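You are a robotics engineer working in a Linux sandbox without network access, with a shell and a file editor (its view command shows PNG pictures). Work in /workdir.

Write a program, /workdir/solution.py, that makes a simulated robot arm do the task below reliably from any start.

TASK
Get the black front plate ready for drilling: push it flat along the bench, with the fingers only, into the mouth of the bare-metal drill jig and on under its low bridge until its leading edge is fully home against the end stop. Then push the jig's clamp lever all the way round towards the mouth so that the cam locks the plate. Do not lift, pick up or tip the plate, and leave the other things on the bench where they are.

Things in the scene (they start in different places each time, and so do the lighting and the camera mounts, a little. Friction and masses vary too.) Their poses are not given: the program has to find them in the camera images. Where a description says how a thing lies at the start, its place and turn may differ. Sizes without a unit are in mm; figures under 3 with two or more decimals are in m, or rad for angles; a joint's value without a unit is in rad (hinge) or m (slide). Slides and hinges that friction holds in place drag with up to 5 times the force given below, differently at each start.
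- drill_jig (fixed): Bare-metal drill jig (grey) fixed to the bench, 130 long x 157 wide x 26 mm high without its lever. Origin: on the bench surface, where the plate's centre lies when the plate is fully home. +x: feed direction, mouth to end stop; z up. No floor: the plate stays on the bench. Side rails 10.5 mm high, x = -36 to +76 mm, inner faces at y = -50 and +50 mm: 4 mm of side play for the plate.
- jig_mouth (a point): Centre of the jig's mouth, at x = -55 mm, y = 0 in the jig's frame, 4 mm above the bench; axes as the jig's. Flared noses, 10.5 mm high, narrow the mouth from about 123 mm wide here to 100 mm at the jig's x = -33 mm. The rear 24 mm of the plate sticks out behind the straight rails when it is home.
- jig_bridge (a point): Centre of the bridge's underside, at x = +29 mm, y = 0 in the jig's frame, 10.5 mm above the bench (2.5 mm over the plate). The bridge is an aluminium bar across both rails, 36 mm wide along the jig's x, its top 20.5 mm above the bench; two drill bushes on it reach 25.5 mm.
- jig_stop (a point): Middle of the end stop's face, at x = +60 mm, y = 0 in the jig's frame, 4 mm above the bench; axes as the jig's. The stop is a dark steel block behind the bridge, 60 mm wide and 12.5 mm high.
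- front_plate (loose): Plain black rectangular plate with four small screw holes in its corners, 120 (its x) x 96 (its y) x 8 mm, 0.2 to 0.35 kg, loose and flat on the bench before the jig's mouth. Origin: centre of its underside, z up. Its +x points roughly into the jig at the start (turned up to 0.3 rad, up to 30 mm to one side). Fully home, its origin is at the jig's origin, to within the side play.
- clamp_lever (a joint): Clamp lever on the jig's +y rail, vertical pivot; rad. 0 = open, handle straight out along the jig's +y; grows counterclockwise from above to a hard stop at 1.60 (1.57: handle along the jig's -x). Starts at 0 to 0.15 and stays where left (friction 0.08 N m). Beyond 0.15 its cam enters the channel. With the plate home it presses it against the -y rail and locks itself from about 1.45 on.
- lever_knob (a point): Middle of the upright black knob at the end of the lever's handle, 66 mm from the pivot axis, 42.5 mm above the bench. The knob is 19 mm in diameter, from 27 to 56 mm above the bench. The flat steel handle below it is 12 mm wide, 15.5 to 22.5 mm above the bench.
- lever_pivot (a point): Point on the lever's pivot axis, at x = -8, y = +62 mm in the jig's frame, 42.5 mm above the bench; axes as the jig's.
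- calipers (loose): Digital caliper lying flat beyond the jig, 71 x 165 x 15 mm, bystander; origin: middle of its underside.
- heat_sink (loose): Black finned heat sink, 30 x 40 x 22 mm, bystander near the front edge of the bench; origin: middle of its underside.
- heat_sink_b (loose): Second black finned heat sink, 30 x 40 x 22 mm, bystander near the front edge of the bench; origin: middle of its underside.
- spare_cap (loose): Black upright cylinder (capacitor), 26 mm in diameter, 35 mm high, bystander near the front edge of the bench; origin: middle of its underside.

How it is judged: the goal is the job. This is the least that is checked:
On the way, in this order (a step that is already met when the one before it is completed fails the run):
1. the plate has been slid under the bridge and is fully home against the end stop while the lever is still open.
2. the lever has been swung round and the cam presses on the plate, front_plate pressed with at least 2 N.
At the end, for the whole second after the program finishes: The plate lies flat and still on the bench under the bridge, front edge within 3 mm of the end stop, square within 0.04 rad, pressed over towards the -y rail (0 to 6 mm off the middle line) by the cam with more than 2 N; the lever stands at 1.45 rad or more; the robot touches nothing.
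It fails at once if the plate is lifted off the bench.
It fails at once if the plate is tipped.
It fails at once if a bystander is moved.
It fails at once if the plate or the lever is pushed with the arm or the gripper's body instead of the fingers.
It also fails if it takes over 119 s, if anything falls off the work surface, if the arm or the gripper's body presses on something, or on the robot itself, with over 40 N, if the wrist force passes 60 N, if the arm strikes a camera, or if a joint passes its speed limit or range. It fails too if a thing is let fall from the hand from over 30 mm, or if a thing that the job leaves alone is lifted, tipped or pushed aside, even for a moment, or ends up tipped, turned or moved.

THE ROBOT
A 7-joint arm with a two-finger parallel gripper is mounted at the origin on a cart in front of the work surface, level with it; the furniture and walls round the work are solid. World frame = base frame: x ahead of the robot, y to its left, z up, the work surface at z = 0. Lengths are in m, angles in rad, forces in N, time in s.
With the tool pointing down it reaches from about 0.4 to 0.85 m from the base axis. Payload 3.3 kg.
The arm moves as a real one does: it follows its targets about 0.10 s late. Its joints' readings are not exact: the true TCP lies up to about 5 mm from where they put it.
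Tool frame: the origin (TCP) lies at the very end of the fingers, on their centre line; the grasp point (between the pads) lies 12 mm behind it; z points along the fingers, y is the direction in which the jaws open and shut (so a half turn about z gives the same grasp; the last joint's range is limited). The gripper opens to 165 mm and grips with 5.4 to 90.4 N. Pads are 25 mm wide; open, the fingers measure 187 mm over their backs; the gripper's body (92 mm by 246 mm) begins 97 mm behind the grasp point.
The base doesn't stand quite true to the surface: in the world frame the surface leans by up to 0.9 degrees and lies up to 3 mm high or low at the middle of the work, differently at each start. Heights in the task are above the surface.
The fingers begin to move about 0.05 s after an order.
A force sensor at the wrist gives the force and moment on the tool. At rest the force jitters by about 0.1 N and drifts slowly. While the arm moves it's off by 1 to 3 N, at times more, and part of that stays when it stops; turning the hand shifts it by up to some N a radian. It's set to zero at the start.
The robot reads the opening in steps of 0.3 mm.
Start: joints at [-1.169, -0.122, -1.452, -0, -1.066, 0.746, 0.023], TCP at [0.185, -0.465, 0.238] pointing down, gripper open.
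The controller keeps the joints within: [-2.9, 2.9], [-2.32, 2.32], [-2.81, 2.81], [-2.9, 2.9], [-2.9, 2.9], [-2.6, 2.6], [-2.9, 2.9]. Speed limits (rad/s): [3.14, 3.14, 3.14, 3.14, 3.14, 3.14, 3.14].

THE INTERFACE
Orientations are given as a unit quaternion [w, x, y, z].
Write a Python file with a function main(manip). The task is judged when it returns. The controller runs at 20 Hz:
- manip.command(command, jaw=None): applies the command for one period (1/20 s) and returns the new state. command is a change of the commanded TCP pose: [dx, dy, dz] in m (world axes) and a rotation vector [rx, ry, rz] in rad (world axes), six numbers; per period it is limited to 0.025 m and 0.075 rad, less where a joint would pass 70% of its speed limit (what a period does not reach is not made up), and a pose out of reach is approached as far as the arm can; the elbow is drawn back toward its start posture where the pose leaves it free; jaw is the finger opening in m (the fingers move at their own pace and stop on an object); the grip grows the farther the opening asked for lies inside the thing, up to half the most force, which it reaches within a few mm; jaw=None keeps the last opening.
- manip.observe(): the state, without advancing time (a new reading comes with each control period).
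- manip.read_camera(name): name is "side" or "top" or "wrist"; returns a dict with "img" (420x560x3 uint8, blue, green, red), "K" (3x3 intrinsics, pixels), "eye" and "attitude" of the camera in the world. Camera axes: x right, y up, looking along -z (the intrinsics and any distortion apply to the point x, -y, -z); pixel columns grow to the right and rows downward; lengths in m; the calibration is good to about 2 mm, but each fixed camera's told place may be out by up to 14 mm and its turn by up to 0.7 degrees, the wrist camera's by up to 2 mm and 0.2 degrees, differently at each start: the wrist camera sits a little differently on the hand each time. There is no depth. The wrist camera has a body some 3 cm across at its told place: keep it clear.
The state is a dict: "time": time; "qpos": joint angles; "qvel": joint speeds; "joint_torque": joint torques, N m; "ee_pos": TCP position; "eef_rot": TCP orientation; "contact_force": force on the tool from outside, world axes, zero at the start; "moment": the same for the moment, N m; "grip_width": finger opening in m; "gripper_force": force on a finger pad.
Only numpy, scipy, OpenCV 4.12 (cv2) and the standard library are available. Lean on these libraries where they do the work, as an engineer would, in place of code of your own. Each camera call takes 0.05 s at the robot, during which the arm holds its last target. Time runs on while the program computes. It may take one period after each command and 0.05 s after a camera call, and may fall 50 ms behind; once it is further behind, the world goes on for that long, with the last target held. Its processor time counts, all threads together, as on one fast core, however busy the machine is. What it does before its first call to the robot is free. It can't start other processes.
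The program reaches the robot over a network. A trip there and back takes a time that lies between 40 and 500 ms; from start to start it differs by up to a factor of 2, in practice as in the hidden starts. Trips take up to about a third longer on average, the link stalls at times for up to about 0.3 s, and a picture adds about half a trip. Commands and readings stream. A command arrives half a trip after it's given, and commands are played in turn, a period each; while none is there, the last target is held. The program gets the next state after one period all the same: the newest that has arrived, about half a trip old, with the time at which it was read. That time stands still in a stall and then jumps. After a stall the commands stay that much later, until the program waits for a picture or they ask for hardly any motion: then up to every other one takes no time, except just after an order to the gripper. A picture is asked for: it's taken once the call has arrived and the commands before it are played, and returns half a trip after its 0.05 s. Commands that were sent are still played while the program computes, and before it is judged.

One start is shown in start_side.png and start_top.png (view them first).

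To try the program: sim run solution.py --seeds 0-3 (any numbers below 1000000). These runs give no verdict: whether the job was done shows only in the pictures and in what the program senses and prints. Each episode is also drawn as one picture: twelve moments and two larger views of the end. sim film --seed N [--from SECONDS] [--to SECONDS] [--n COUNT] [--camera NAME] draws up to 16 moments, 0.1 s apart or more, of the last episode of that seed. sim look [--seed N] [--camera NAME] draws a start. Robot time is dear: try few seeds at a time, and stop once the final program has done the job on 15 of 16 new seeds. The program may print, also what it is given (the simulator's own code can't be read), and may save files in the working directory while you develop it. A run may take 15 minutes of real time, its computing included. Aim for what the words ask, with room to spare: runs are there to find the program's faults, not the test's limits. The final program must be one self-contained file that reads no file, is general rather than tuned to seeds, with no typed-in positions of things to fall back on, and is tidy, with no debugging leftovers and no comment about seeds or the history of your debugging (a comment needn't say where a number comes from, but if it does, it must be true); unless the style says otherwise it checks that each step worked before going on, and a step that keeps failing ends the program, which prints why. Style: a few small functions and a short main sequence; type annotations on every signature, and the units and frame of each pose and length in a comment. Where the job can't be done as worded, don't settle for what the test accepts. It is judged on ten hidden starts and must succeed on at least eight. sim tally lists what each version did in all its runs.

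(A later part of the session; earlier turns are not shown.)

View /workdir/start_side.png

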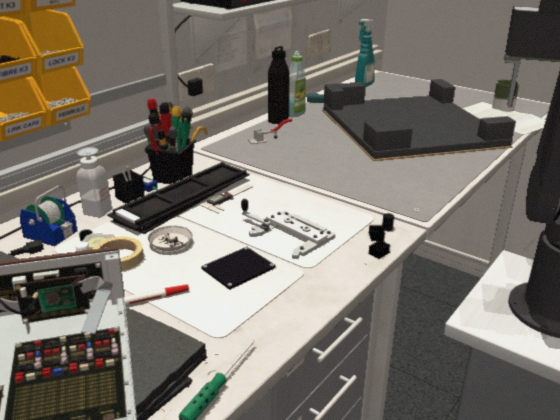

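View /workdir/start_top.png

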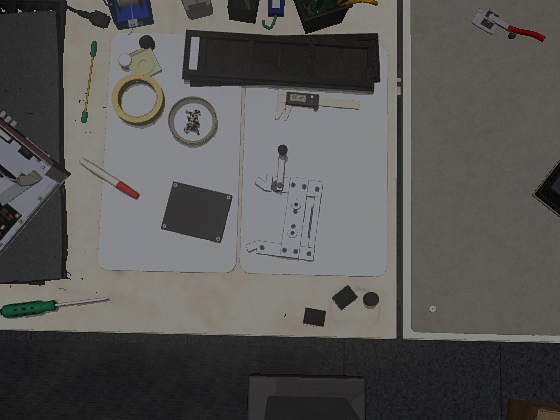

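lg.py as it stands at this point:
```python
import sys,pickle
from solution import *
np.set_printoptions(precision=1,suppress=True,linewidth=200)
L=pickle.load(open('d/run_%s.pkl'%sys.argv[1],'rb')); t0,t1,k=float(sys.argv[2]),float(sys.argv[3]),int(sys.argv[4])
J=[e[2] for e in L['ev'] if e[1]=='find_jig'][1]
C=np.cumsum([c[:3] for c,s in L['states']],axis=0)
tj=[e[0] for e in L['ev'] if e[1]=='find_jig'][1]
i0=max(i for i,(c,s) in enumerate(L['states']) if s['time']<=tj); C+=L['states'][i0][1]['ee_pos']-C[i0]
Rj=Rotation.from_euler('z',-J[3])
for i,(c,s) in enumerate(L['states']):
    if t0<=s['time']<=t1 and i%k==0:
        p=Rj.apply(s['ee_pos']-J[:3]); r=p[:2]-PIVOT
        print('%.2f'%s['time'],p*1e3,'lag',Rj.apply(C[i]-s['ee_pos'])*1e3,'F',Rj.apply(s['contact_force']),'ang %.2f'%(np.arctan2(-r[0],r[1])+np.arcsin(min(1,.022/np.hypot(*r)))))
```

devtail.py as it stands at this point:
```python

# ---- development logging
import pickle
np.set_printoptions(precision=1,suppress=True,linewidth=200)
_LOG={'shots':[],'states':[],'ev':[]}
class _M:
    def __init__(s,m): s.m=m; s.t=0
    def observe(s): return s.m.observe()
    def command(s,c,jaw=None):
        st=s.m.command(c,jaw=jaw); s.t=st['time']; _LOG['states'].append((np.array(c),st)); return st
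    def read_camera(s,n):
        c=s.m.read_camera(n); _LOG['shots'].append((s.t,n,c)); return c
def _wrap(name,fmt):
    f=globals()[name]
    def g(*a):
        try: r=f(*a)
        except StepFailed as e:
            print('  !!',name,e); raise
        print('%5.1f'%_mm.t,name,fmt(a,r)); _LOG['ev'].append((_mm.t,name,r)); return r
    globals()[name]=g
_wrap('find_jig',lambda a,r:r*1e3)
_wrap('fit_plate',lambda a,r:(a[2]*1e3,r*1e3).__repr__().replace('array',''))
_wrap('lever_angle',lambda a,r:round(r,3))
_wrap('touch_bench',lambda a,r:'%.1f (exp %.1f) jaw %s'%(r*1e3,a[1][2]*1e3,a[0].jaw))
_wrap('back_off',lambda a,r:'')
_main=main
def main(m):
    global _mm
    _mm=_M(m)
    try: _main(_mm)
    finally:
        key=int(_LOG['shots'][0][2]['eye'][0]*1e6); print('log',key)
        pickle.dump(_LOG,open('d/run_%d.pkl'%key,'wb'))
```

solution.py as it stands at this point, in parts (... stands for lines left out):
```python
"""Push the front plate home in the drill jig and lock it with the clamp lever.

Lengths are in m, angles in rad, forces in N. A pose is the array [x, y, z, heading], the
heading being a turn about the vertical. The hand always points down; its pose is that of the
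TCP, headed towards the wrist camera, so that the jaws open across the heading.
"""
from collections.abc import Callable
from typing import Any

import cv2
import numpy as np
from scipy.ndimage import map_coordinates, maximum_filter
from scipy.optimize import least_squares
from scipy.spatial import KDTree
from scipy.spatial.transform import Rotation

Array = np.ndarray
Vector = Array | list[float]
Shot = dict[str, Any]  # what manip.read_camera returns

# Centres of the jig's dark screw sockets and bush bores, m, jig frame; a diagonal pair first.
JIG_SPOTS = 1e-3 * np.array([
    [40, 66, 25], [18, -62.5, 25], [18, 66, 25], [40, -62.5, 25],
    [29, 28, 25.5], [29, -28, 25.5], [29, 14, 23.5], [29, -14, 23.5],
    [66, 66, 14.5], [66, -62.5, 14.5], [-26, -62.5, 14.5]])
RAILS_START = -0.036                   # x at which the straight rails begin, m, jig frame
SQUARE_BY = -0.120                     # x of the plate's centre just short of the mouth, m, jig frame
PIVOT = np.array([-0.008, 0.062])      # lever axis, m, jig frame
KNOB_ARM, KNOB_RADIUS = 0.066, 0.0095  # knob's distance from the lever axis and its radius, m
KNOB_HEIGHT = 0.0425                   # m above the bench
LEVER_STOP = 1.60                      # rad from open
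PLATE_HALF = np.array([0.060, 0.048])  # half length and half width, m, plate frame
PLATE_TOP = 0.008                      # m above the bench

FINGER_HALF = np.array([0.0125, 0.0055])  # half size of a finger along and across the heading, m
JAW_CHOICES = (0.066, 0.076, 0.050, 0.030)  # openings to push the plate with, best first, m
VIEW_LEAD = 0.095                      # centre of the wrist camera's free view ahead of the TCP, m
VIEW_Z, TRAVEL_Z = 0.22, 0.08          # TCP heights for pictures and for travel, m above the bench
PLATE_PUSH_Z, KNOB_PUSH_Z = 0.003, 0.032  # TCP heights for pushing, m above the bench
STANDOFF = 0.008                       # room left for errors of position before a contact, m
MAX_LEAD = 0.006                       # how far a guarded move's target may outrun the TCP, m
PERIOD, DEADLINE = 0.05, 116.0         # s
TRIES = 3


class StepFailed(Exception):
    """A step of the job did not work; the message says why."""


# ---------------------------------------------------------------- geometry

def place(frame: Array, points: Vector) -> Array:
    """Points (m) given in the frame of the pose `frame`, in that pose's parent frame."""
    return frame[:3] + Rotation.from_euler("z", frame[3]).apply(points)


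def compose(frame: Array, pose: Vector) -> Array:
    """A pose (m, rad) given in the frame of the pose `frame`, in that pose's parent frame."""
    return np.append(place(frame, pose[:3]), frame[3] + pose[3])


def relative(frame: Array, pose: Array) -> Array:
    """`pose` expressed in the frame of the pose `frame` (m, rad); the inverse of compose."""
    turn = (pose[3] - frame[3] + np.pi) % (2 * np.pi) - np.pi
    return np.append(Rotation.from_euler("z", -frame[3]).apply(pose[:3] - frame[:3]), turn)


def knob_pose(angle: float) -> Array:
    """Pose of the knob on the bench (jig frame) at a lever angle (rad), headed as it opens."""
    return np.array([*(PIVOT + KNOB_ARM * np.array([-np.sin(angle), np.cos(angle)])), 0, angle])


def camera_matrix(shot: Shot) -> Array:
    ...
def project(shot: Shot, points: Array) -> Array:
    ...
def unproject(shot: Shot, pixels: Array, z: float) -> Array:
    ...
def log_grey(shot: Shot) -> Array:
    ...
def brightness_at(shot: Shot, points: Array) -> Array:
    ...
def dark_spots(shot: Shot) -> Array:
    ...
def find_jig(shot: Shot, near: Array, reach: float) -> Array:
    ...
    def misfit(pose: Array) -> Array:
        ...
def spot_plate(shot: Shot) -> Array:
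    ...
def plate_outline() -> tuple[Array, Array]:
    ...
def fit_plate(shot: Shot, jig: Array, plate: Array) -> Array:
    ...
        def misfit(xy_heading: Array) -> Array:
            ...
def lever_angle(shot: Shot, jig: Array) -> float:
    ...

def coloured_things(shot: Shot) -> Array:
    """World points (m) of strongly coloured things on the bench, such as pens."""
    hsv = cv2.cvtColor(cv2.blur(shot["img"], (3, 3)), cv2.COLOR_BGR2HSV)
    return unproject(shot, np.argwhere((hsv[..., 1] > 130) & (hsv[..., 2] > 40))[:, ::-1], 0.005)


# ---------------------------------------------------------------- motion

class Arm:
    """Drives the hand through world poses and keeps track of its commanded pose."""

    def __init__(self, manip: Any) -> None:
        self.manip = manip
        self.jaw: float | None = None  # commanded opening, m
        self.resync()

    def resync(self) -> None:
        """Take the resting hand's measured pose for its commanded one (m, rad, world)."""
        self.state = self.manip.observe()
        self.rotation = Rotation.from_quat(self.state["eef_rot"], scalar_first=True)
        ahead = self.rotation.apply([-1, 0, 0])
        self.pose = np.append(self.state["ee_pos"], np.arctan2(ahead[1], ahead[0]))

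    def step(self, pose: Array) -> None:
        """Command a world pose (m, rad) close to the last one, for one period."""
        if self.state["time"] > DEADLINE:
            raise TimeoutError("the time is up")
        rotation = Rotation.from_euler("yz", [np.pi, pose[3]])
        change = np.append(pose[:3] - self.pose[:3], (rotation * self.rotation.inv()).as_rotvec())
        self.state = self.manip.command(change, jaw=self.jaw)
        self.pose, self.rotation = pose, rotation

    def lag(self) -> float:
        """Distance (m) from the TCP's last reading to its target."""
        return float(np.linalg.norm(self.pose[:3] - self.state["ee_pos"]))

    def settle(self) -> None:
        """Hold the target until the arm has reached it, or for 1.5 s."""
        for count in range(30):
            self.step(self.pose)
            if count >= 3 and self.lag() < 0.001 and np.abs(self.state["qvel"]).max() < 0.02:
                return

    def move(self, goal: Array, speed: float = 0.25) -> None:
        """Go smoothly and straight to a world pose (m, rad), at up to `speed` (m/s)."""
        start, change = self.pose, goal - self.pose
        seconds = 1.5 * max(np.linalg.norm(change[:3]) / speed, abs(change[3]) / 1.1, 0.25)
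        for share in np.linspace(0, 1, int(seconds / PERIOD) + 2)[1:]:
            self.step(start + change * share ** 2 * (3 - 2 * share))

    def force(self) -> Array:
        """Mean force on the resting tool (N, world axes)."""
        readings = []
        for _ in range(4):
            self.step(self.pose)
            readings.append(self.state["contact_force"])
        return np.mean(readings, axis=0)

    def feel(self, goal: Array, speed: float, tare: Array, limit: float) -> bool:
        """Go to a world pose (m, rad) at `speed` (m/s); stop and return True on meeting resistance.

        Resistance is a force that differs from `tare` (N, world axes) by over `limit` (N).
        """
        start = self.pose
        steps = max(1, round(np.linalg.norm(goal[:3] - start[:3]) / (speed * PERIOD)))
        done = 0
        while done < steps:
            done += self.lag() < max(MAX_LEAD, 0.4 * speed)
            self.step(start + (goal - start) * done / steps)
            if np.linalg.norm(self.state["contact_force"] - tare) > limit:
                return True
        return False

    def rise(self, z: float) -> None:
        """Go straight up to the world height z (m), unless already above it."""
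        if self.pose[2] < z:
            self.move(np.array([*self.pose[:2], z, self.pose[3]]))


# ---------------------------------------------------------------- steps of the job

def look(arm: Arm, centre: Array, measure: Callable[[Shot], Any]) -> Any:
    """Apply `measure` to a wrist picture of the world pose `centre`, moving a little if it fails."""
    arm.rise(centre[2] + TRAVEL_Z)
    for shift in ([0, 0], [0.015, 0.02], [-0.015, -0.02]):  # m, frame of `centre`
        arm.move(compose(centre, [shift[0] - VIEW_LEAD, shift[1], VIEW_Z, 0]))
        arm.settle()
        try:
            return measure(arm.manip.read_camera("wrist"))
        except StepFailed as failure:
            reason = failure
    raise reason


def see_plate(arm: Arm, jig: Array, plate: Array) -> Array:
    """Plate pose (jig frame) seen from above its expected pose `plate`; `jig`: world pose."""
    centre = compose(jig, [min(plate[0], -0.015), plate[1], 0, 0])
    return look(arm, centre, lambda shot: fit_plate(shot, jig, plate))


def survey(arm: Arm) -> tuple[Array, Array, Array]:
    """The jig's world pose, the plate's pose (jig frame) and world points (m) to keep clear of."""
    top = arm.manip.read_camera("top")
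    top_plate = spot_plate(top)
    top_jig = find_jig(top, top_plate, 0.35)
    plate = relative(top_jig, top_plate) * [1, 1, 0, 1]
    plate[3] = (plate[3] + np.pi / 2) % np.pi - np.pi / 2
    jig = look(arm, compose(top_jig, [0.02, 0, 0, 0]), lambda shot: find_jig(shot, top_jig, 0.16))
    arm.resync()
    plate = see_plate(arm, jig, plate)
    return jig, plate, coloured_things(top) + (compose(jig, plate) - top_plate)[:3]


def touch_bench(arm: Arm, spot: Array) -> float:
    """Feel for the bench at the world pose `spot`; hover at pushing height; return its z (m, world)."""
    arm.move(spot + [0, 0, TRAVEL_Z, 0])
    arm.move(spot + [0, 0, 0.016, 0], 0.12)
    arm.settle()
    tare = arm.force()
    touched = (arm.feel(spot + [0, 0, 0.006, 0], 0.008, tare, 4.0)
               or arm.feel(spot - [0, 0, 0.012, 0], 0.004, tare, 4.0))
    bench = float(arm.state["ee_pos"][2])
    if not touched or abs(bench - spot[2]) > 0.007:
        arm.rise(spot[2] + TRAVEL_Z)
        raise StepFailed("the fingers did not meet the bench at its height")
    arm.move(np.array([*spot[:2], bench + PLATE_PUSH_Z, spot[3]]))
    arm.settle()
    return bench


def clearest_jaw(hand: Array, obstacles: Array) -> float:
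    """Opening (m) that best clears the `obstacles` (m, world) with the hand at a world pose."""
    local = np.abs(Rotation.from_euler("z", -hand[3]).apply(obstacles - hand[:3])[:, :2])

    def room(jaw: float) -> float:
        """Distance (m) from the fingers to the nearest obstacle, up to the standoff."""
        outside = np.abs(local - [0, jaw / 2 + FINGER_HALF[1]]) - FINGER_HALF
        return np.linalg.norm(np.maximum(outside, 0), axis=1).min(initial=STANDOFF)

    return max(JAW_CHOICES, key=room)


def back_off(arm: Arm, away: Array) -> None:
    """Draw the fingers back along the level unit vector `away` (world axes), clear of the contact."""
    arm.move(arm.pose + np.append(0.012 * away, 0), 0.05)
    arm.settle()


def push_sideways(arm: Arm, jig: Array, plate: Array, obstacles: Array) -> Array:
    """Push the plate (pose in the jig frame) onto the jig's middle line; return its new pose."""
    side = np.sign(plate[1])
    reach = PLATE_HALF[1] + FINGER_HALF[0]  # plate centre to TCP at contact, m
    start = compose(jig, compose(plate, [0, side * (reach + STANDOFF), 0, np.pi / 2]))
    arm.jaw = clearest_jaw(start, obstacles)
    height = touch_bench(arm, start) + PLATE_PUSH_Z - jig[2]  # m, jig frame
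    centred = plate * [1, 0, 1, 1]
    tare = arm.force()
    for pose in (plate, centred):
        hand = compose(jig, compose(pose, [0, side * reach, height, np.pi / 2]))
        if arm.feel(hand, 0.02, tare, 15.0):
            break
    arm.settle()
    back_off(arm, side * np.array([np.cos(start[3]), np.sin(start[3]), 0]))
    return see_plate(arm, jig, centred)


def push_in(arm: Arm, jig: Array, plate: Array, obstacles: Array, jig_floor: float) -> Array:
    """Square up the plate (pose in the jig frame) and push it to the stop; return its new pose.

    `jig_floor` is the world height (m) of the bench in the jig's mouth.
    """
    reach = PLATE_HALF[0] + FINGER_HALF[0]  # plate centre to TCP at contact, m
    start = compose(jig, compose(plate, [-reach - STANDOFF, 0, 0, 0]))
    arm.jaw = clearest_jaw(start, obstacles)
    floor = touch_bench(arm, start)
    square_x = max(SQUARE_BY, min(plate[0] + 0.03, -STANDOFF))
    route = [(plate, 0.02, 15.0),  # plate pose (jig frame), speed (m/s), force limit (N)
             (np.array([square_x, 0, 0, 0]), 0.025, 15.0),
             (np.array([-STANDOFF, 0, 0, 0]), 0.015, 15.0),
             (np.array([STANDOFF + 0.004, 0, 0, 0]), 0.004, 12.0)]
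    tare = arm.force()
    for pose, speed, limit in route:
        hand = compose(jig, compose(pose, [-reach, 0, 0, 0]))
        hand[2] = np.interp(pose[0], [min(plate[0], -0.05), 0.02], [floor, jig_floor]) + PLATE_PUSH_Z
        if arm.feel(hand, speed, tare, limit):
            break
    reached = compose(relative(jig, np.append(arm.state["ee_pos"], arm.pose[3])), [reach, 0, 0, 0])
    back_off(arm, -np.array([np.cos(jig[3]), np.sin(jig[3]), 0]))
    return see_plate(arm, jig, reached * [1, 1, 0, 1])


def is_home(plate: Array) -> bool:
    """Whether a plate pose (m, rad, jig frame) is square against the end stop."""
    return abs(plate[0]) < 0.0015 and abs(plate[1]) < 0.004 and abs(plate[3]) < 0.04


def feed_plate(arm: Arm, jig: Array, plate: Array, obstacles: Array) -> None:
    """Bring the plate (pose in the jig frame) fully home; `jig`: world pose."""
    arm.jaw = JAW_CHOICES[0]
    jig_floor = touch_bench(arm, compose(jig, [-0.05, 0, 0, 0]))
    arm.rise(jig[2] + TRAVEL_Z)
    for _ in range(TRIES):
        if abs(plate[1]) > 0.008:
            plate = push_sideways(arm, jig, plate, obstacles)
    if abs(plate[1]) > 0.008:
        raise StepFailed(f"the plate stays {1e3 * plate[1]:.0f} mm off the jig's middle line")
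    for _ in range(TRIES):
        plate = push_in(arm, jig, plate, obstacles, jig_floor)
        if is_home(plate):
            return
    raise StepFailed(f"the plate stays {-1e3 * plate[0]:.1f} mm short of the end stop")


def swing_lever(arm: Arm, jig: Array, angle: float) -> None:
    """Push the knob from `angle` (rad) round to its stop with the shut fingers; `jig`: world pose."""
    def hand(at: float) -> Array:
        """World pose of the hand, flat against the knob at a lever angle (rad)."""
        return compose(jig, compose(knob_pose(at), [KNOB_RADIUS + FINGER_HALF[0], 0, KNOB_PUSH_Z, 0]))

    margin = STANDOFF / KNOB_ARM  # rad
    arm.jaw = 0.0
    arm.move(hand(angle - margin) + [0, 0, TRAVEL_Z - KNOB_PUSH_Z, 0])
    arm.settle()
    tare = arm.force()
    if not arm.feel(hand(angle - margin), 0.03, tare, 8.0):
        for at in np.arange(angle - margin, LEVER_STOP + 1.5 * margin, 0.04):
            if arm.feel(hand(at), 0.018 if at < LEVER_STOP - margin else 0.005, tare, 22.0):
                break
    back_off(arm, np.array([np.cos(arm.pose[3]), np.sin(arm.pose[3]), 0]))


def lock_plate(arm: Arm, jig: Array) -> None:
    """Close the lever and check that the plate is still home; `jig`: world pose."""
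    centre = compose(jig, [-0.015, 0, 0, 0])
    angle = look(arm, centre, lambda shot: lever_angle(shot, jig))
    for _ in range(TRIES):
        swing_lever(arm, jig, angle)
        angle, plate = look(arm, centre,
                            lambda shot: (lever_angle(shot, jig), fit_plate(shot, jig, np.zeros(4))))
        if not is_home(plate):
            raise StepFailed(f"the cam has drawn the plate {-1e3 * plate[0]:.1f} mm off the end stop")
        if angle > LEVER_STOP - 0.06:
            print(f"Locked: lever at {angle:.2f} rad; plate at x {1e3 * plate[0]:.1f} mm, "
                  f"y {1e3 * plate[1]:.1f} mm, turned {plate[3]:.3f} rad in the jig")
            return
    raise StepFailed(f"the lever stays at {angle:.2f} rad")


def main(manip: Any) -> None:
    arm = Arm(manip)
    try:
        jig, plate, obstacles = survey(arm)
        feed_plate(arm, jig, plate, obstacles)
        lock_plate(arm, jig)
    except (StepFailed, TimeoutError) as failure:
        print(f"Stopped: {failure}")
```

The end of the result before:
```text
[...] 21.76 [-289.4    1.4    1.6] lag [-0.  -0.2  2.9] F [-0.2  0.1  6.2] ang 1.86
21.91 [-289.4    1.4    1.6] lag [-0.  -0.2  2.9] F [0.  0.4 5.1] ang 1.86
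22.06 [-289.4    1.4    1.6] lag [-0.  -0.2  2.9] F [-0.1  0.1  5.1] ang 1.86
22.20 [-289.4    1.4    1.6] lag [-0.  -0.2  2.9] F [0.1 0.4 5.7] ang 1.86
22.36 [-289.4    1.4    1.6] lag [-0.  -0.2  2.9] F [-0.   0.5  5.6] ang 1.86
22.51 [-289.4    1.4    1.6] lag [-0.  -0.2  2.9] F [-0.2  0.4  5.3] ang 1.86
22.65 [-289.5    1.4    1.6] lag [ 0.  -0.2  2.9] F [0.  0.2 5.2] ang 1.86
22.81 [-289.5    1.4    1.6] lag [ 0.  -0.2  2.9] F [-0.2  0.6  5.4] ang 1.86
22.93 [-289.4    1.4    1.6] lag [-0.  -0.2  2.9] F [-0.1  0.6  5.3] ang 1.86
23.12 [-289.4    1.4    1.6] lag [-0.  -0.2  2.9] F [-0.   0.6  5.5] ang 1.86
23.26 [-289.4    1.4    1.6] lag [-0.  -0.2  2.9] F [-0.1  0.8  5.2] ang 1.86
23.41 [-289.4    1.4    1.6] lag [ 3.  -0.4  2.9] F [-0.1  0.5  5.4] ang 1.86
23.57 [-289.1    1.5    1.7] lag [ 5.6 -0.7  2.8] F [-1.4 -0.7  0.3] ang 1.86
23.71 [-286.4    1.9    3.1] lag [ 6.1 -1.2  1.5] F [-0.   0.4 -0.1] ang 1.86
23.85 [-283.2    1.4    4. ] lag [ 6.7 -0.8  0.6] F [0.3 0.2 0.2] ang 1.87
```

```bash
cd /workdir; python3 - <<'E'
s=open('solution.py').read()
head=s[:s.index('# ---------------------------------------------------------------- motion')]
head=head.replace('''MAX_LEAD = 0.006                       # how far a guarded move's target may outrun the TCP, m
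''','''OFF_LINE = 0.008                       # side offset of the plate that a push from behind takes up, m
''').replace('from typing import Any\n','from typing import Any, NamedTuple\n').replace('''says why."""

''','''says why."""


class Scene(NamedTuple):
    """What stays in place during the job."""

    jig: Array        # pose of the jig as the wrist camera sees it, m and rad, world
    floor: float      # height of the TCP when the fingers touch the bench in the jig, m, world
    obstacles: Array  # points to keep the fingers away from, m, world

''',1).replace('''def knob_pose(''','''def ahead_of(pose: Array) -> Array:
    """Level unit vector along a pose's heading, in that pose's parent frame."""
    return np.array([np.cos(pose[3]), np.sin(pose[3]), 0])


def knob_pose(''')
tail='''# ---------------------------------------------------------------- motion

class Arm:
    """Drives the hand through world poses and keeps track of its commanded pose."""

    def __init__(self, manip: Any) -> None:
        self.manip = manip
        self.jaw: float | None = None  # commanded opening, m
        self.resync()

    def resync(self) -> None:
        """Take the resting hand's measured pose for its commanded one (m, rad, world)."""
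        self.state = self.manip.observe()
        self.rotation = Rotation.from_quat(self.state["eef_rot"], scalar_first=True)
        ahead = self.rotation.apply([-1, 0, 0])
        self.pose = np.append(self.state["ee_pos"], np.arctan2(ahead[1], ahead[0]))

    def step(self, pose: Array) -> None:
        """Command a world pose (m, rad) close to the last one, for one period."""
        if self.state["time"] > DEADLINE:
            raise TimeoutError("the time is up")
        rotation = Rotation.from_euler("yz", [np.pi, pose[3]])
        change = np.append(pose[:3] - self.pose[:3], (rotation * self.rotation.inv()).as_rotvec())
        self.state = self.manip.command(change, jaw=self.jaw)
        self.pose, self.rotation = pose, rotation

    def settle(self) -> None:
        """Hold the target until the TCP rests within 1 mm of it, or for 1.5 s."""
        for count in range(30):
            self.step(self.pose)
            lag = np.linalg.norm(self.pose[:3] - self.state["ee_pos"])  # m
            if count >= 3 and lag < 0.001 and np.abs(self.state["qvel"]).max() < 0.02:
                return

    def move(self, goal: Array, speed: float = 0.25) -> None:
        """Go smoothly and straight to a world pose (m, rad), at up to `speed` (m/s)."""
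        start, change = self.pose, goal - self.pose
        seconds = 1.5 * max(np.linalg.norm(change[:3]) / speed, abs(change[3]) / 1.1, 0.25)
        for share in np.linspace(0, 1, int(seconds / PERIOD) + 2)[1:]:
            self.step(start + change * share ** 2 * (3 - 2 * share))

    def rise(self, z: float) -> None:
        """Go straight up to the world height z (m), unless already above it."""
        if self.pose[2] < z:
            self.move(np.array([*self.pose[:2], z, self.pose[3]]))

    def back_off(self, away: Array) -> None:
        """Draw the fingers clear of a contact along the level unit vector `away` (world axes)."""
        clear = self.state["ee_pos"] + (STANDOFF + 0.004) * away  # m, world
        self.move(np.array([*clear[:2], *self.pose[2:]]), 0.05)
        self.settle()

    def tare(self) -> Array:
        """Come to rest and return the force reading (N, world axes) of the free tool."""
        self.settle()
        readings = []
        for _ in range(4):
            self.step(self.pose)
            readings.append(self.state["contact_force"])
        return np.mean(readings, axis=0)

    def feel(self, legs: list[Leg], tare: Array) -> bool:
        """Follow straight legs; stop and return True once a leg's force limit is passed.

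        Forces are counted from `tare` (N, world axes).
        """
        for goal, speed, limit in legs:
            steps = max(1, round(np.linalg.norm(goal[:3] - self.pose[:3]) / (speed * PERIOD)))
            for pose in np.linspace(self.pose, goal, steps + 1)[1:]:
                self.step(pose)
                if np.linalg.norm(self.state["contact_force"] - tare) > limit:
                    return True
        return False


# ---------------------------------------------------------------- steps of the job

def look(arm: Arm, centre: Array, measure: Callable[[Shot], Any]) -> Any:
    """Apply `measure` to a wrist picture of the world pose `centre`, moving a little if it fails."""
    arm.rise(centre[2] + TRAVEL_Z)
    for shift in ([0, 0], [0.015, 0.02], [-0.015, -0.02]):  # m, frame of `centre`
        arm.move(compose(centre, [shift[0] - VIEW_LEAD, shift[1], VIEW_Z, 0]))
        arm.settle()
        try:
            return measure(arm.manip.read_camera("wrist"))
        except StepFailed as failure:
            reason = failure
    raise reason


def see_plate(arm: Arm, jig: Array, plate: Array) -> Array:
    """Plate pose (jig frame) seen from above its expected pose `plate`; `jig`: world pose."""
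    centre = compose(jig, [min(plate[0], MOUTH_VIEW[0]), plate[1], 0, 0])
    return look(arm, centre, lambda shot: fit_plate(shot, jig, plate))


def touch_bench(arm: Arm, spot: Array) -> float | None:
    """World height (m) of the bench, felt at the world pose `spot`; None if it is not met there."""
    up = np.array([0, 0, 1, 0])
    arm.move(spot + TRAVEL_Z * up)
    arm.move(spot + 0.020 * up, 0.12)
    touched = arm.feel([(spot + 0.008 * up, 0.012, 4.0), (spot - 0.012 * up, 0.004, 4.0)], arm.tare())
    bench = float(arm.state["ee_pos"][2])
    if not touched or abs(bench - spot[2]) > 0.007:
        arm.rise(spot[2] + TRAVEL_Z)
        return None
    arm.rise(bench + 0.015)  # a smaller lift does not break the joints' static friction
    return bench


def survey(arm: Arm) -> tuple[Scene, Array]:
    """Find the jig and the plate (pose in the jig frame): roughly from above, then from close by."""
    top = arm.manip.read_camera("top")
    top_plate = spot_plate(top)
    top_jig = find_jig(top, top_plate, 0.35)
    plate = relative(top_jig, top_plate) * [1, 1, 0, 1]
    plate[3] = (plate[3] + np.pi / 2) % np.pi - np.pi / 2
    arm.jaw = 0.05
    jig = look(arm, compose(top_jig, [0.02, 0, 0, 0]), lambda shot: find_jig(shot, top_jig, 0.16))
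    arm.resync()
    floor = touch_bench(arm, compose(jig, [FLOOR_X, 0, 0, 0]))
    if floor is None:
        raise StepFailed("the fingers did not meet the bench in the jig's mouth")
    plate = see_plate(arm, jig, plate)
    return Scene(jig, floor, coloured_things(top) + (compose(jig, plate) - top_plate)[:3]), plate


def set_down(arm: Arm, scene: Scene, hand: Array) -> float:
    """Lower the fingers to pushing height at the world pose `hand`; return the bench's z (m, world)."""
    near = np.abs(Rotation.from_euler("z", -hand[3]).apply(scene.obstacles - hand[:3])[:, :2])

    def room(jaw: float) -> float:
        """Distance (m) from fingers so opened (m) to the nearest obstacle, up to the standoff."""
        outside = np.abs(near - [0, jaw / 2 + FINGER_HALF[1]]) - FINGER_HALF
        return np.linalg.norm(np.maximum(outside, 0), axis=1).min(initial=STANDOFF)

    for jaw in sorted(JAW_CHOICES, key=room, reverse=True)[:TRIES]:
        arm.jaw = jaw
        bench = touch_bench(arm, np.array([*hand[:2], scene.floor, hand[3]]))
        if bench is not None:
            arm.settle()
            arm.move(np.array([*hand[:2], bench + PLATE_PUSH_Z, hand[3]]), 0.02)
            return bench
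    raise StepFailed("there is no room for the fingers on the bench beside the plate")


def push_sideways(arm: Arm, scene: Scene, plate: Array) -> Array:
    """Push the plate (pose in the jig frame) onto the jig's middle line; return its new pose."""
    side = np.sign(plate[1])
    reach = PLATE_HALF[1] + FINGER_HALF[0]  # plate centre to TCP at contact, m
    start = compose(scene.jig, compose(plate, [0, side * (reach + STANDOFF), 0, np.pi / 2]))
    height = set_down(arm, scene, start) + PLATE_PUSH_Z - scene.jig[2]  # m, jig frame
    hand, centred = [0, side * reach, height, np.pi / 2], plate * [1, 0, 1, 1]  # plate, jig frame
    arm.feel([(compose(scene.jig, compose(pose, hand)), 0.02, 15.0) for pose in (plate, centred)],
             arm.tare())
    arm.settle()
    arm.back_off(side * ahead_of(start))
    return see_plate(arm, scene.jig, centred)


def push_in(arm: Arm, scene: Scene, plate: Array) -> Array:
    """Square up the plate (pose in the jig frame) and push it to the stop; return its new pose."""
    reach = PLATE_HALF[0] + FINGER_HALF[0]  # plate centre to TCP at contact, m
    start = compose(plate, [-reach - STANDOFF, 0, 0, 0])  # jig frame
    bench = set_down(arm, scene, compose(scene.jig, start))

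    def hand(pose: Vector) -> Array:
        """World pose of the hand behind a plate at `pose` (jig frame), following the bench's slope."""
        x, y, _, heading = compose(np.array(pose), [-reach, 0, 0, 0])
        z = np.interp(x, [start[0], FLOOR_X], [bench, scene.floor]) + PLATE_PUSH_Z  # m, world
        return compose(scene.jig, [x, y, z - scene.jig[2], heading])

    square_x = max(SQUARE_BY, min(plate[0] + 0.03, -STANDOFF))  # m, jig frame
    # The arm gives way sideways, so the last leg aims beyond the stop.
    arm.feel([(hand(plate), 0.02, 15.0),
              (hand([square_x, 0, 0, 0]), 0.02, 15.0),
              (hand([-0.005, 0, 0, 0]), 0.015, 15.0),
              (hand([0.018, 0, 0, 0]), 0.006, 11.0)], arm.tare())
    last = relative(scene.jig, np.append(arm.state["ee_pos"], arm.pose[3]))  # hand, jig frame
    arm.back_off(-ahead_of(arm.pose))
    return see_plate(arm, scene.jig, compose(last, [reach, 0, 0, 0]) * [1, 1, 0, 1])


def is_home(plate: Array) -> bool:
    """Whether a plate pose (m, rad, jig frame) is square against the end stop."""
    return abs(plate[0]) < 0.0015 and abs(plate[1]) < 0.004 and abs(plate[3]) < 0.04


def line_up(arm: Arm, scene: Scene, plate: Array) -> Array:
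    """Bring the plate (pose in the jig frame) in front of the mouth; return its new pose."""
    for _ in range(TRIES):
        if abs(plate[1]) > OFF_LINE:
            plate = push_sideways(arm, scene, plate)
    if abs(plate[1]) > OFF_LINE:
        raise StepFailed(f"the plate stays {1e3 * plate[1]:.0f} mm off the jig's middle line")
    return plate


def feed_plate(arm: Arm, scene: Scene, plate: Array) -> None:
    """Bring the lined-up plate (pose in the jig frame) fully home."""
    for _ in range(TRIES):
        plate = push_in(arm, scene, plate)
        if is_home(plate):
            return
    raise StepFailed(f"the plate stays {-1e3 * plate[0]:.1f} mm short of the end stop")


def swing_lever(arm: Arm, scene: Scene, angle: float) -> None:
    """Push the knob from the lever angle `angle` (rad) round to its stop, with shut fingers."""
    def hand(at: float, gap: float = 0.0, z: float = KNOB_PUSH_Z) -> Array:
        """World pose of the hand `gap` (m) behind the knob at angle `at` (rad), z (m) over the bench."""
        behind = KNOB_RADIUS + FINGER_HALF[0] + gap
        return compose(scene.jig, compose(knob_pose(at), [behind, 0, scene.floor + z - scene.jig[2], 0]))

    arm.jaw = 0.0
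    arm.move(hand(angle, STANDOFF, TRAVEL_Z))
    # The arm gives way sideways, so the last leg aims beyond the stop.
    arm.feel([(hand(angle, STANDOFF), 0.025, 8.0),
              *((hand(at), 0.018, 25.0) for at in np.linspace(angle, LEVER_STOP, 25)),
              (hand(LEVER_STOP, -0.025), 0.008, 22.0)], arm.tare())
    arm.back_off(ahead_of(arm.pose))


def lock_plate(arm: Arm, scene: Scene) -> None:
    """Close the lever and check that the plate is still home."""
    jig, centre = scene.jig, compose(scene.jig, MOUTH_VIEW)  # world poses
    angle = look(arm, centre, lambda shot: lever_angle(shot, jig))
    for _ in range(TRIES):
        swing_lever(arm, scene, angle)
        angle, plate = look(arm, centre,
                            lambda shot: (lever_angle(shot, jig), fit_plate(shot, jig, np.zeros(4))))
        report = (f"lever at {angle:.2f} rad; plate at x = {1e3 * plate[0]:.1f} mm, "
                  f"y = {1e3 * plate[1]:.1f} mm, turned {plate[3]:.3f} rad in the jig's frame")
        if not is_home(plate):
            raise StepFailed(f"the plate has left the end stop: {report}")
        if angle > LEVER_STOP - 0.05:
            print(f"Locked: {report}")
            return
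    raise StepFailed(f"the lever does not go all the way round: {report}")


def main(manip: Any) -> None:
    arm = Arm(manip)
    try:
        scene, plate = survey(arm)
        plate = line_up(arm, scene, plate)
        feed_plate(arm, scene, plate)
        lock_plate(arm, scene)
    except (StepFailed, TimeoutError) as failure:
        print(f"Stopped: {failure}")
'''
head=head.replace('''Shot = dict[str, Any]  # what manip.read_camera returns
''','''Shot = dict[str, Any]             # what manip.read_camera returns
Leg = tuple[Array, float, float]  # goal pose of the hand (world), speed (m/s), force limit (N)
''').replace('''PIVOT =''','''FLOOR_X = -0.040                       # x at which the bench is felt in the mouth, m, jig frame
MOUTH_VIEW = [-0.015, 0.0, 0.0, 0.0]   # centre of pictures of the lever and the plate, m, jig frame
PIVOT =''',1)
open('solution.py','w').write(head+tail)
d=open('devtail.py').read().replace("_wrap('back_off',lambda a,r:'')\n","").replace("'%.1f (exp %.1f) jaw %s'%(r*1e3,","'%.1f (exp %.1f) jaw %s'%((r if r is not None else np.nan)*1e3,")
open('devtail.py','w').write(d)
E
cat solution.py devtail.py > dev.py; sim run dev.py --seeds 29;  sim run dev.py --seeds 49; python3 lg.py 378671 56 75 6
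```

```text
seed 29: ran (79.56 s)
  peaks (forces smoothed over 0.04 s; joint_speed as a share of its limit): {'wrist_N': 27.22, 'joint_speed': 0.37}
  printed:
      0.0 find_jig [  510.6    77.5    -5.  -1631.5]
      6.0 find_jig [  517.4    75.5     3.1 -1638.7]
     12.6 touch_bench 3.1 (exp 3.1) jaw 0.05
     15.2 fit_plate (([-217.9,  -27.7,    0. ,  -72.8]), ([-221.3,  -25.8,    0. ,  -67.9]))
     23.7 touch_bench 0.2 (exp 3.1) jaw 0.066
     31.3 fit_plate (([-221.3,   -0. ,    0. ,  -67.9]), ([-222.5,    0.5,    0. ,  -62.5]))
     38.8 touch_bench -0.3 (exp 3.1) jaw 0.03
     59.1 fit_plate (([1.6, 0.4, 0. , 0. ]), ([ 0.2,  0.8,  0. , 10.8]))
     60.1 lever_angle 0.01
     77.8 lever_angle 1.603
     77.8 fit_plate (([0., 0., 0., 0.]), ([ 0.5, -1.7,  0. ,  1. ]))
    Locked: lever at 1.60 rad; plate at x = 0.5 mm, y = -1.7 mm, turned 0.001 rad in the jig's frame
    log 398470
seed 29 drawn, picture: /workdir/pics/film_6_29.png
1 run
seed 49: ran (74.23 s)
  peaks (forces smoothed over 0.04 s; joint_speed as a share of its limit): {'wrist_N': 25.48, 'joint_speed': 0.37}
  printed:
      0.0 find_jig [  579.5    34.2    -3.6 -1541.7]
      5.9 find_jig [  580.9    31.      1.4 -1533.6]
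     11.7 touch_bench 3.8 (exp 1.4) jaw 0.05
     14.1 fit_plate (([-183.5,  -27.1,    0. ,  293.9]), ([-185.2,  -26.2,    0. ,  299.9]))
     21.9 touch_bench 5.3 (exp 3.8) jaw 0.066
     29.8 fit_plate (([-185.2,   -0. ,    0. ,  299.9]), ([-185.8,    0.3,    0. ,  303.9]))
     35.4 touch_bench 6.8 (exp 3.8) jaw 0.066
     53.4 fit_plate (([-0.3,  0.1,  0. ,  0. ]), ([-0.3,  1.2,  0. ,  2.6]))
     54.4 lever_angle 0.078
     72.5 lever_angle 1.595
     72.5 fit_plate (([0., 0., 0., 0.]), ([-0.3, -1.2,  0. ,  1.3]))
    Locked: lever at 1.60 rad; plate at x = -0.3 mm, y = -1.2 mm, turned 0.001 rad in the jig's frame
    log 378671
seed 49 drawn, picture: /workdir/pics/film_7_49.png
1 run
56.28 [ 15.9 126.6  85.9] lag [ 0.9  3.5 -3.4] F [ 2.3  0.6 -0.6] ang -0.03
56.59 [ 16.5 130.5  82.7] lag [ 0.3 -0.4 -0.2] F [ 0.3 -0.1  0.2] ang -0.04
56.89 [ 15.6 130.5  82.6] lag [ 1.2 -0.4 -0.2] F [0.2 0.3 0.5] ang -0.02
57.19 [ 16.  130.5  82.6] lag [ 0.8 -0.4 -0.2] F [0.5 0.8 0.1] ang -0.03
57.48 [ 16.7 130.4  82.6] lag [ 0.1 -0.2 -2.7] F [0.3 0.5 0. ] ang -0.04
57.79 [ 16.8 131.1  81.4] lag [ 0. -1. -9.] F [ 0.   1.  -0.4] ang -0.04
58.09 [ 16.8 130.3  72.4] lag [ 0.  -0.1 -7.7] F [-0.3  0.5 -0. ] ang -0.04
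58.39 [ 16.8 130.1  64.4] lag [ 0.   0.  -7.2] F [0.3 0.5 0.3] ang -0.04
58.67 [ 16.8 130.1  57.2] lag [ 0.  -0.  -7.6] F [-0.1  0.1  0.2] ang -0.04
58.98 [ 16.8 130.2  49.4] lag [ 0.  -0.  -7.4] F [-0.2  0.8  0. ] ang -0.04
59.29 [ 16.8 130.2  41.6] lag [ 0.  -0.  -7.2] F [-0.3 -0.4 -0.3] ang -0.04
59.58 [ 16.7 129.9  34.6] lag [-5.2 -0.2 -0.1] F [-0.   0.2 -0.5] ang -0.04
59.89 [ 11.7 129.8  33.8] lag [-5.4  0.2  0.7] F [-0.3 -0.2  0.1] ang 0.03
60.18 [  9.  129.6  33.6] lag [-7.9  1.4  0.9] F [ 1.1 -0.1  0.3] ang 0.08
60.48 [  5.2 130.6  33.7] lag [-9.5  0.8  0.7] F [ 5.5  1.6 -0.7] ang 0.13
60.77 [  0.  131.4  33.8] lag [-9.6  0.1  0.7] F [ 5.6  2.2 -0.5] ang 0.21
61.08 [ -5.4 131.8  33.9] lag [-9.5 -0.6  0.6] F [ 5.3  2.6 -0.9] ang 0.28
61.39 [-11.  131.7  33.9] lag [-9.1 -1.2  0.5] F [ 4.8  2.4 -1.2] ang 0.36
61.68 [-16.  131.4  33.9] lag [-9.2 -2.1  0.5] F [ 6.   1.6 -0.3] ang 0.44
61.99 [-21.2 130.8  33.9] lag [-9.1 -2.9  0.6] F [6.1 1.3 0.9] ang 0.51
62.26 [-25.7 129.8  33.9] lag [-9.5 -3.8  0.5] F [5.8 0.7 1.1] ang 0.58
62.59 [-31.3 128.1  34. ] lag [-8.7 -4.4  0.5] F [5.8 2.2 1.4] ang 0.66
62.89 [-36.2 126.2  34. ] lag [-8.5 -5.1  0.4] F [5.9 2.4 1. ] ang 0.73
63.19 [-40.9 124.   34.1] lag [-8.1 -5.8  0.4] F [5.3 2.9 0.5] ang 0.81
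63.46 [-45.  121.7  34.2] lag [-8.2 -6.8  0.3] F [5.2 3.7 0.7] ang 0.87
63.78 [-49.7 118.5  34.2] lag [-7.4 -7.2  0.3] F [4.4 2.9 0.2] ang 0.95
64.09 [-53.8 115.2  34.3] lag [-6.8 -7.8  0.2] F [ 4.5  4.4 -0.2] ang 1.03
64.39 [-57.6 111.8  34.3] lag [-6.3 -8.5  0.2] F [ 4.5  4.4 -0.2] ang 1.10
64.69 [-61.1 108.2  34.3] lag [-5.8 -9.3  0.1] F [ 3.8  5.  -0.7] ang 1.17
64.99 [-64.3 104.5  34.4] lag [ -5.3 -10.2   0. ] F [ 4.   6.  -1.8] ang 1.24
65.29 [-67.  101.1  34.5] lag [ -4.8 -11.5  -0. ] F [ 3.2  6.6 -2.1] ang 1.30
65.58 [-69.6  97.   34.5] lag [ -4.2 -12.4  -0.1] F [ 2.6  6.4 -2.5] ang 1.37
65.89 [-72.1  92.2  34.5] lag [ -2.5 -11.3  -0.1] F [ 2.   6.9 -2.9] ang 1.45
66.17 [-73.4  88.8  34.5] lag [ -1.1 -10.4  -0.1] F [ 1.8  7.2 -2.7] ang 1.50
66.48 [-73.9  86.4  34.5] lag [ -0.5 -10.4  -0.1] F [ 2.1  7.4 -2.7] ang 1.53
66.79 [-74.4  83.8  34.5] lag [  0.  -10.2  -0.1] F [ 1.5  7.6 -3.1] ang 1.57
67.10 [-74.6  81.8  34.6] lag [  0.4 -10.6  -0.1] F [ 1.6  8.  -3.4] ang 1.60
67.39 [-74.6  81.5  34.7] lag [  0.4 -12.7  -0.3] F [ 1.3 11.2 -5.6] ang 1.61
67.69 [-74.6  81.4  34.9] lag [  0.5 -15.1  -0.4] F [ 1.1 14.7 -7.8] ang 1.61
67.97 [-74.6  81.4  35. ] lag [  0.5 -17.5  -0.6] F [  0.6  18.1 -10.1] ang 1.61
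68.29 [-74.6  81.4  35.1] lag [  0.4 -14.8  -0.7] F [ -0.   21.6 -12.7] ang 1.61
68.56 [-74.6  81.4  35.1] lag [ 0.1 -2.  -0.7] F [  0.6  17.6 -10.9] ang 1.61
68.89 [-74.7  81.5  34.4] lag [-0.2  9.8  0. ] F [ 1.9  3.7 -0.6] ang 1.61
69.19 [-78.3  89.5  33.9] lag [3.3 3.9 0.5] F [-0.1  0.5  0.2] ang 1.49
69.47 [-75.9  93.2  34.3] lag [1.  0.2 0.2] F [ 0.   0.3 -0.2] ang 1.44
69.79 [-75.   93.3  34.5] lag [ 0.   0.  31.1] F [-0.1  0.1 -0.8] ang 1.44
70.09 [-74.9  93.7  67.2] lag [-0.5 -1.5 14.6] F [0.4 1.3 0.6] ang 1.43
70.39 [-74.7  92.5  83.1] lag [-4.  -9.3 12.1] F [ 1.   0.9 -0.7] ang 1.45
70.69 [-78.   84.6  97.7] lag [ -6.4 -16.4  20. ] F [-0.3  0.1 -0. ] ang 1.56
70.97 [-83.2  70.8 118.5] lag [ -8.1 -21.   26.7] F [-0.2  0.6 -1. ] ang 1.75
71.26 [-89.9  53.1 145.2] lag [ -8.5 -22.1  28.2] F [0.6 0.5 0.4] ang 1.95
71.60 [-97.9  31.4 177. ] lag [ -6.6 -16.8  21.1] F [ 0.6  0.1 -0.6] ang 2.13
71.90 [-103.7   13.7  199.2] lag [ -5.1 -10.4  15.8] F [-0.1  0.1 -0.2] ang 2.25
72.20 [-107.7    3.   215.3] lag [-2.3 -3.   4.7] F [-0.4 -0.4  0.2] ang 2.30
72.49 [-109.3    0.1  219.7] lag [-0.7 -0.1  0.3] F [-0.   0.8 -0.3] ang 2.31
```

View /workdir/pics/film_6_29.png

```bash
cd /workdir; python3 lg.py 398470 37.5 58 8; python3 lg.py 378671 35 39 4
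```

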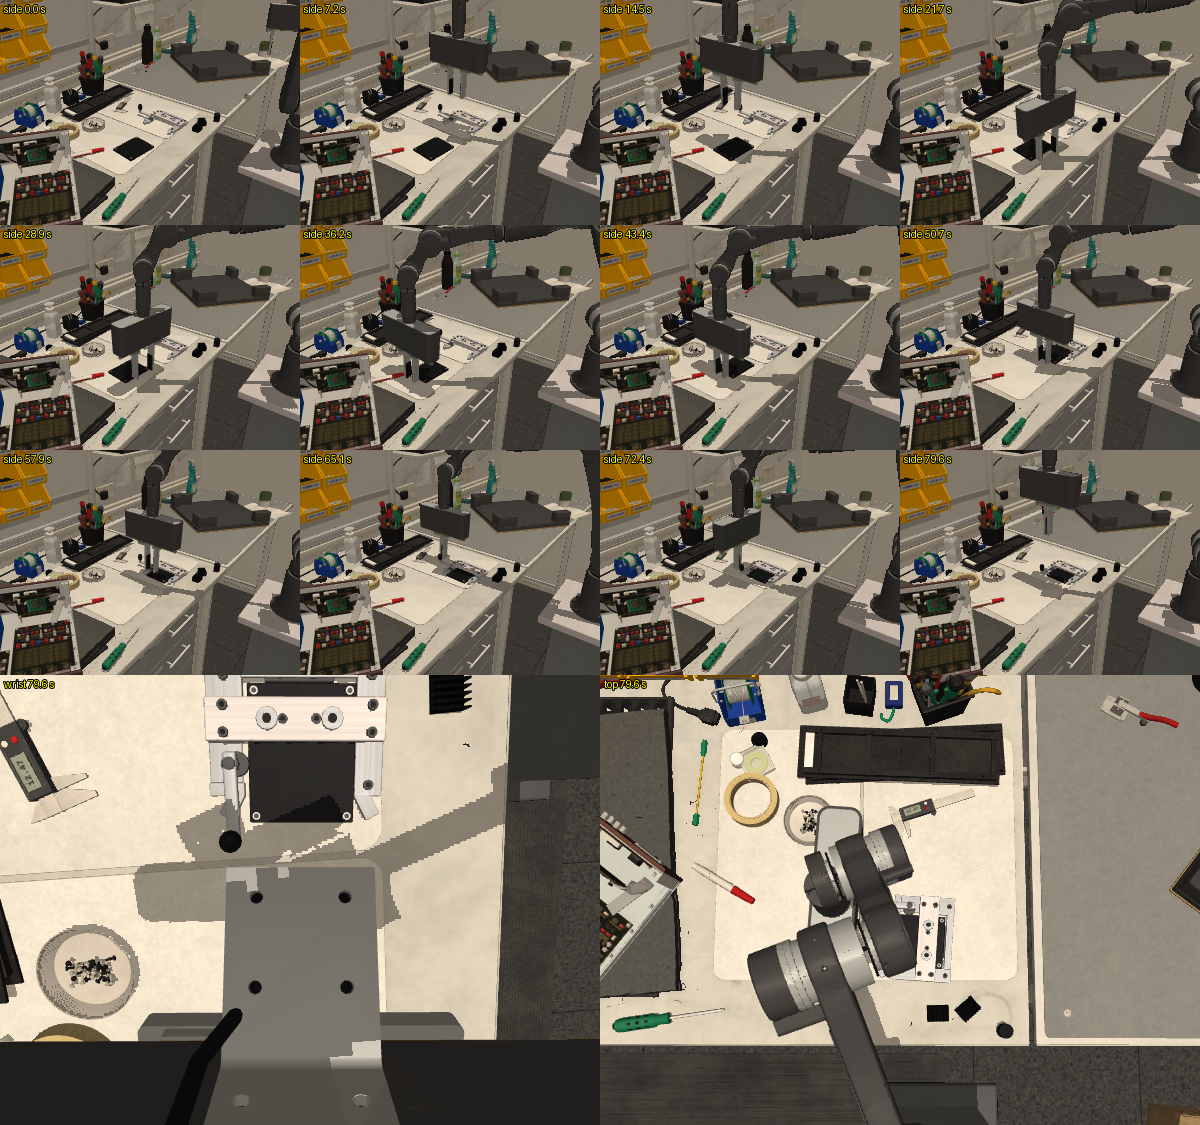

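```text
37.63 [-302.9    5.6   -1.2] lag [ 0.1 -0.1 -1.5] F [ 0.4 -0.   0.6] ang 1.83
38.03 [-302.9    5.6   -2.8] lag [ 0.1 -0.1 -1.5] F [0.2 0.4 0.3] ang 1.83
38.46 [-303.     5.7   -3.4] lag [ 0.1 -0.1  0.6] F [ 1.1 -1.4  7.1] ang 1.83
38.86 [-302.9    5.6   -3. ] lag [ 0.1 -0.1 14.6] F [ 0.4  0.4 -0.8] ang 1.83
39.26 [-302.9    5.6   10.6] lag [ 0.  -0.1  1. ] F [ 0.5  0.3 -0. ] ang 1.83
39.65 [-303.     5.7   11.6] lag [ 0.1 -0.2 -4. ] F [ 0.3 -0.   0.1] ang 1.83
40.06 [-303.9    6.9    9.5] lag [ 1.1 -1.3 -9. ] F [0.  0.5 0.6] ang 1.83
40.46 [-302.7    5.4    0.2] lag [-0.2  0.2 -0.5] F [ 0.2  0.4 -0. ] ang 1.83
40.86 [-302.9    5.7   -0.3] lag [ 4.1 -0.4 -0. ] F [0.2 0.3 0.2] ang 1.83
41.26 [-297.9    5.6   -1.8] lag [ 7.  -0.7  1.6] F [0.4 0.8 0.5] ang 1.84
41.65 [-291.2    4.9   -0.3] lag [ 8.2 -0.4  0.2] F [-0.4 -0.3 -0.8] ang 1.85
42.05 [-283.     4.    -0.1] lag [8.  0.1 0.1] F [-0.7  0.  -1.7] ang 1.86
42.45 [-274.3    4.2    0.1] lag [ 7.2 -0.5  0. ] F [-0.6  0.4 -0.7] ang 1.87
42.86 [-266.2    3.7    0.2] lag [ 7.1 -0.4  0. ] F [-0.8 -0.3 -0.6] ang 1.88
43.25 [-258.4    3.3    0.3] lag [ 7.3 -0.4  0. ] F [-0.6  0.3 -1.1] ang 1.89
43.64 [-250.6    2.9    0.4] lag [ 7.4 -0.4  0.1] F [-0.4  0.1 -0.8] ang 1.90
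44.03 [-242.8    2.6    0.5] lag [ 7.6 -0.5  0. ] F [-0.4  0.2 -1.3] ang 1.91
44.46 [-234.4    2.1    0.6] lag [ 7.1 -0.4  0. ] F [-0.7  0.3 -0.6] ang 1.92
44.85 [-226.6    1.8    0.7] lag [ 7.2 -0.4  0. ] F [-0.8 -0.2 -1. ] ang 1.94
45.25 [-218.6    1.4    0.8] lag [ 7.2 -0.4  0. ] F [-0.5  0.1 -0.9] ang 1.95
45.64 [-210.8    1.     0.9] lag [ 7.4 -0.4  0.1] F [-0.6 -0.1 -1. ] ang 1.97
46.05 [-202.7    0.6    1. ] lag [ 7.2 -0.4  0. ] F [-0.6  0.3 -0.7] ang 1.98
46.45 [-194.8    0.2    1.1] lag [ 6.  -0.2  0. ] F [-1.   0.1 -1. ] ang 2.00
46.86 [-188.1    0.1    1.2] lag [ 5.4 -0.1  0. ] F [-0.5  0.5 -0.9] ang 2.02
47.26 [-182.1    0.1    1.3] lag [ 5.4 -0.1  0. ] F [-0.7 -0.1 -0.8] ang 2.03
47.64 [-176.3    0.1    1.4] lag [ 5.6 -0.1  0. ] F [-0.9  0.2 -0.8] ang 2.05
48.05 [-170.2    0.1    1.4] lag [ 5.5 -0.1  0. ] F [-0.8  0.4 -0.7] ang 2.06
48.45 [-164.2    0.1    1.5] lag [ 5.5 -0.1  0. ] F [-1.   0.2 -0.5] ang 2.08
48.83 [-158.6    0.1    1.6] lag [ 5.9 -0.1  0. ] F [-0.9  0.  -0.8] ang 2.10
49.23 [-152.6    0.     1.7] lag [ 5.9 -0.   0. ] F [-0.7  0.7 -0.7] ang 2.12
49.66 [-146.     0.1    1.7] lag [ 5.4 -0.1  0. ] F [-1.4 -0.2 -0.7] ang 2.14
50.05 [-140.1    0.1    1.8] lag [ 5.5 -0.1  0. ] F [-0.5 -0.  -0.5] ang 2.16
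50.45 [-134.1    0.1    1.9] lag [ 5.5 -0.1  0. ] F [-0.7 -0.1 -0.6] ang 2.18
50.83 [-128.4    0.1    2. ] lag [ 5.8 -0.1  0. ] F [-0.4  0.  -0.4] ang 2.21
51.24 [-122.2    0.1    2.1] lag [ 5.6 -0.1  0. ] F [-0.8  0.1 -0.6] ang 2.24
51.64 [-116.2    0.1    2.1] lag [ 5.6 -0.1  0. ] F [-1.3  0.  -1. ] ang 2.27
52.06 [-109.9    0.1    2.2] lag [ 5.4 -0.1  0. ] F [-0.5  0.  -0.2] ang 2.30
52.46 [-103.9    0.1    2.3] lag [ 5.4 -0.1  0. ] F [-0.9  0.2 -0.5] ang 2.34
52.86 [-97.9   0.1   2.4] lag [ 5.4 -0.1  0. ] F [-0.9  0.1 -0.8] ang 2.38
53.26 [-91.9   0.1   2.5] lag [ 5.4 -0.1  0. ] F [-0.5  0.3 -0.9] ang 2.42
53.66 [-85.9   0.1   2.5] lag [ 5.4 -0.1  0. ] F [-0.8  0.2 -0.6] ang 2.47
54.06 [-79.9   0.1   2.6] lag [ 3.6 -0.1  0. ] F [-0.8 -0.1 -0.4] ang 2.52
54.44 [-76.2   0.1   2.7] lag [ 2.3 -0.1 -0. ] F [-1.1  0.2 -0.5] ang 2.55
54.85 [-73.8   0.1   2.7] lag [ 2.3 -0.1 -0. ] F [-1.2  0.3 -0.5] ang 2.57
55.26 [-71.3   0.1   2.7] lag [ 2.2 -0.1 -0. ] F [-1.1  0.2 -0.4] ang 2.60
55.63 [-71.    0.4   2.9] lag [ 4.3 -0.4 -0.2] F [-6.3  0.8 -1.1] ang 2.60
56.06 [-70.9   0.4   3.2] lag [ 6.6 -0.4 -0.4] F [-10.3   0.3  -1.2] ang 2.60
56.44 [-70.8   0.5   3.3] lag [-2.5 -0.3 -0.5] F [-13.5  -0.7  -1.2] ang 2.60
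56.86 [-72.   -1.5   2.6] lag [-10.9   2.    0.2] F [0.3 0.2 0.1] ang 2.60
57.26 [-82.    0.8   2.7] lag [-0.9 -0.4  0.1] F [0.2 0.3 0.1] ang 2.49
57.65 [-82.8  -0.2   6.6] lag [-0.1  0.6 65.3] F [ 1.   0.7 -2.4] ang 2.49
35.09 [-262.7  -23.7    5.4] lag [ 0.  -0.1 -1.1] F [ 0.7 -0.5  5.6] ang 1.98
35.28 [-262.7  -23.7    5.4] lag [ 0.  -0.1  9.7] F [ 0.6 -1.2  7.7] ang 1.98
35.48 [-262.5  -24.     6. ] lag [-0.1  0.2 14.5] F [-0.   1.  -1.3] ang 1.98
35.68 [-261.8  -25.4   16.8] lag [-0.8  1.6  3.6] F [ 0.3 -0.2  0.7] ang 1.98
35.88 [-262.7  -23.6   19.5] lag [ 0.1 -0.2  1. ] F [ 0.3  0.5 -0.1] ang 1.98
36.05 [-262.7  -23.7   20. ] lag [ 0.  -0.1 -0.4] F [ 0.2  0.9 -0.2] ang 1.98
36.28 [-262.7  -23.7   20.3] lag [ 0.1 -0.1 -3.8] F [ 0.1  0.2 -0.2] ang 1.98
36.48 [-262.9  -23.2   20.3] lag [ 0.3 -0.6 -7.8] F [0.2 0.4 0.1] ang 1.98
36.67 [-263.2  -22.6   17. ] lag [ 0.6 -1.2 -7.6] F [-0.2  0.6 -0.3] ang 1.97
36.86 [-262.8  -23.5   11.8] lag [ 0.2 -0.3 -3.3] F [-0.1  0.3  0.2] ang 1.98
37.08 [-262.6  -23.8    8.6] lag [-0.  -0.  -0.2] F [-0.   0.  -0.1] ang 1.98
37.28 [-262.7  -23.7    8.4] lag [ 1.   0.2 -0. ] F [-0.1  0.3 -0.3] ang 1.98
37.48 [-262.7  -23.7    8.4] lag [ 4.8  1.4 -0.1] F [-0.1  0.2 -0.1] ang 1.98
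37.67 [-260.3  -23.2    7.7] lag [6.3 2.1 0.6] F [-0.3 -0.1 -0.2] ang 1.98
37.88 [-256.1  -21.9    6.9] lag [5.9 2.1 1.4] F [-0.3 -0.   0.1] ang 1.98
38.08 [-252.4  -20.3    7.2] lag [5.9 1.8 1. ] F [-1.1 -0.1 -0.7] ang 1.98
38.27 [-248.7  -18.9    7.9] lag [6.  1.7 0.3] F [-0.3  0.2 -0.8] ang 1.98
38.48 [-244.5  -17.6    8.2] lag [ 5.5  1.7 -0. ] F [-0.6  0.1 -0.8] ang 1.98
38.68 [-240.6  -16.4    8.1] lag [ 5.5  1.8 -0.1] F [-1.2  0.4 -0.9] ang 1.99
38.87 [-237.1  -15.2    8.1] lag [ 5.8  1.9 -0. ] F [-0.9  0.6 -0.4] ang 1.99
```

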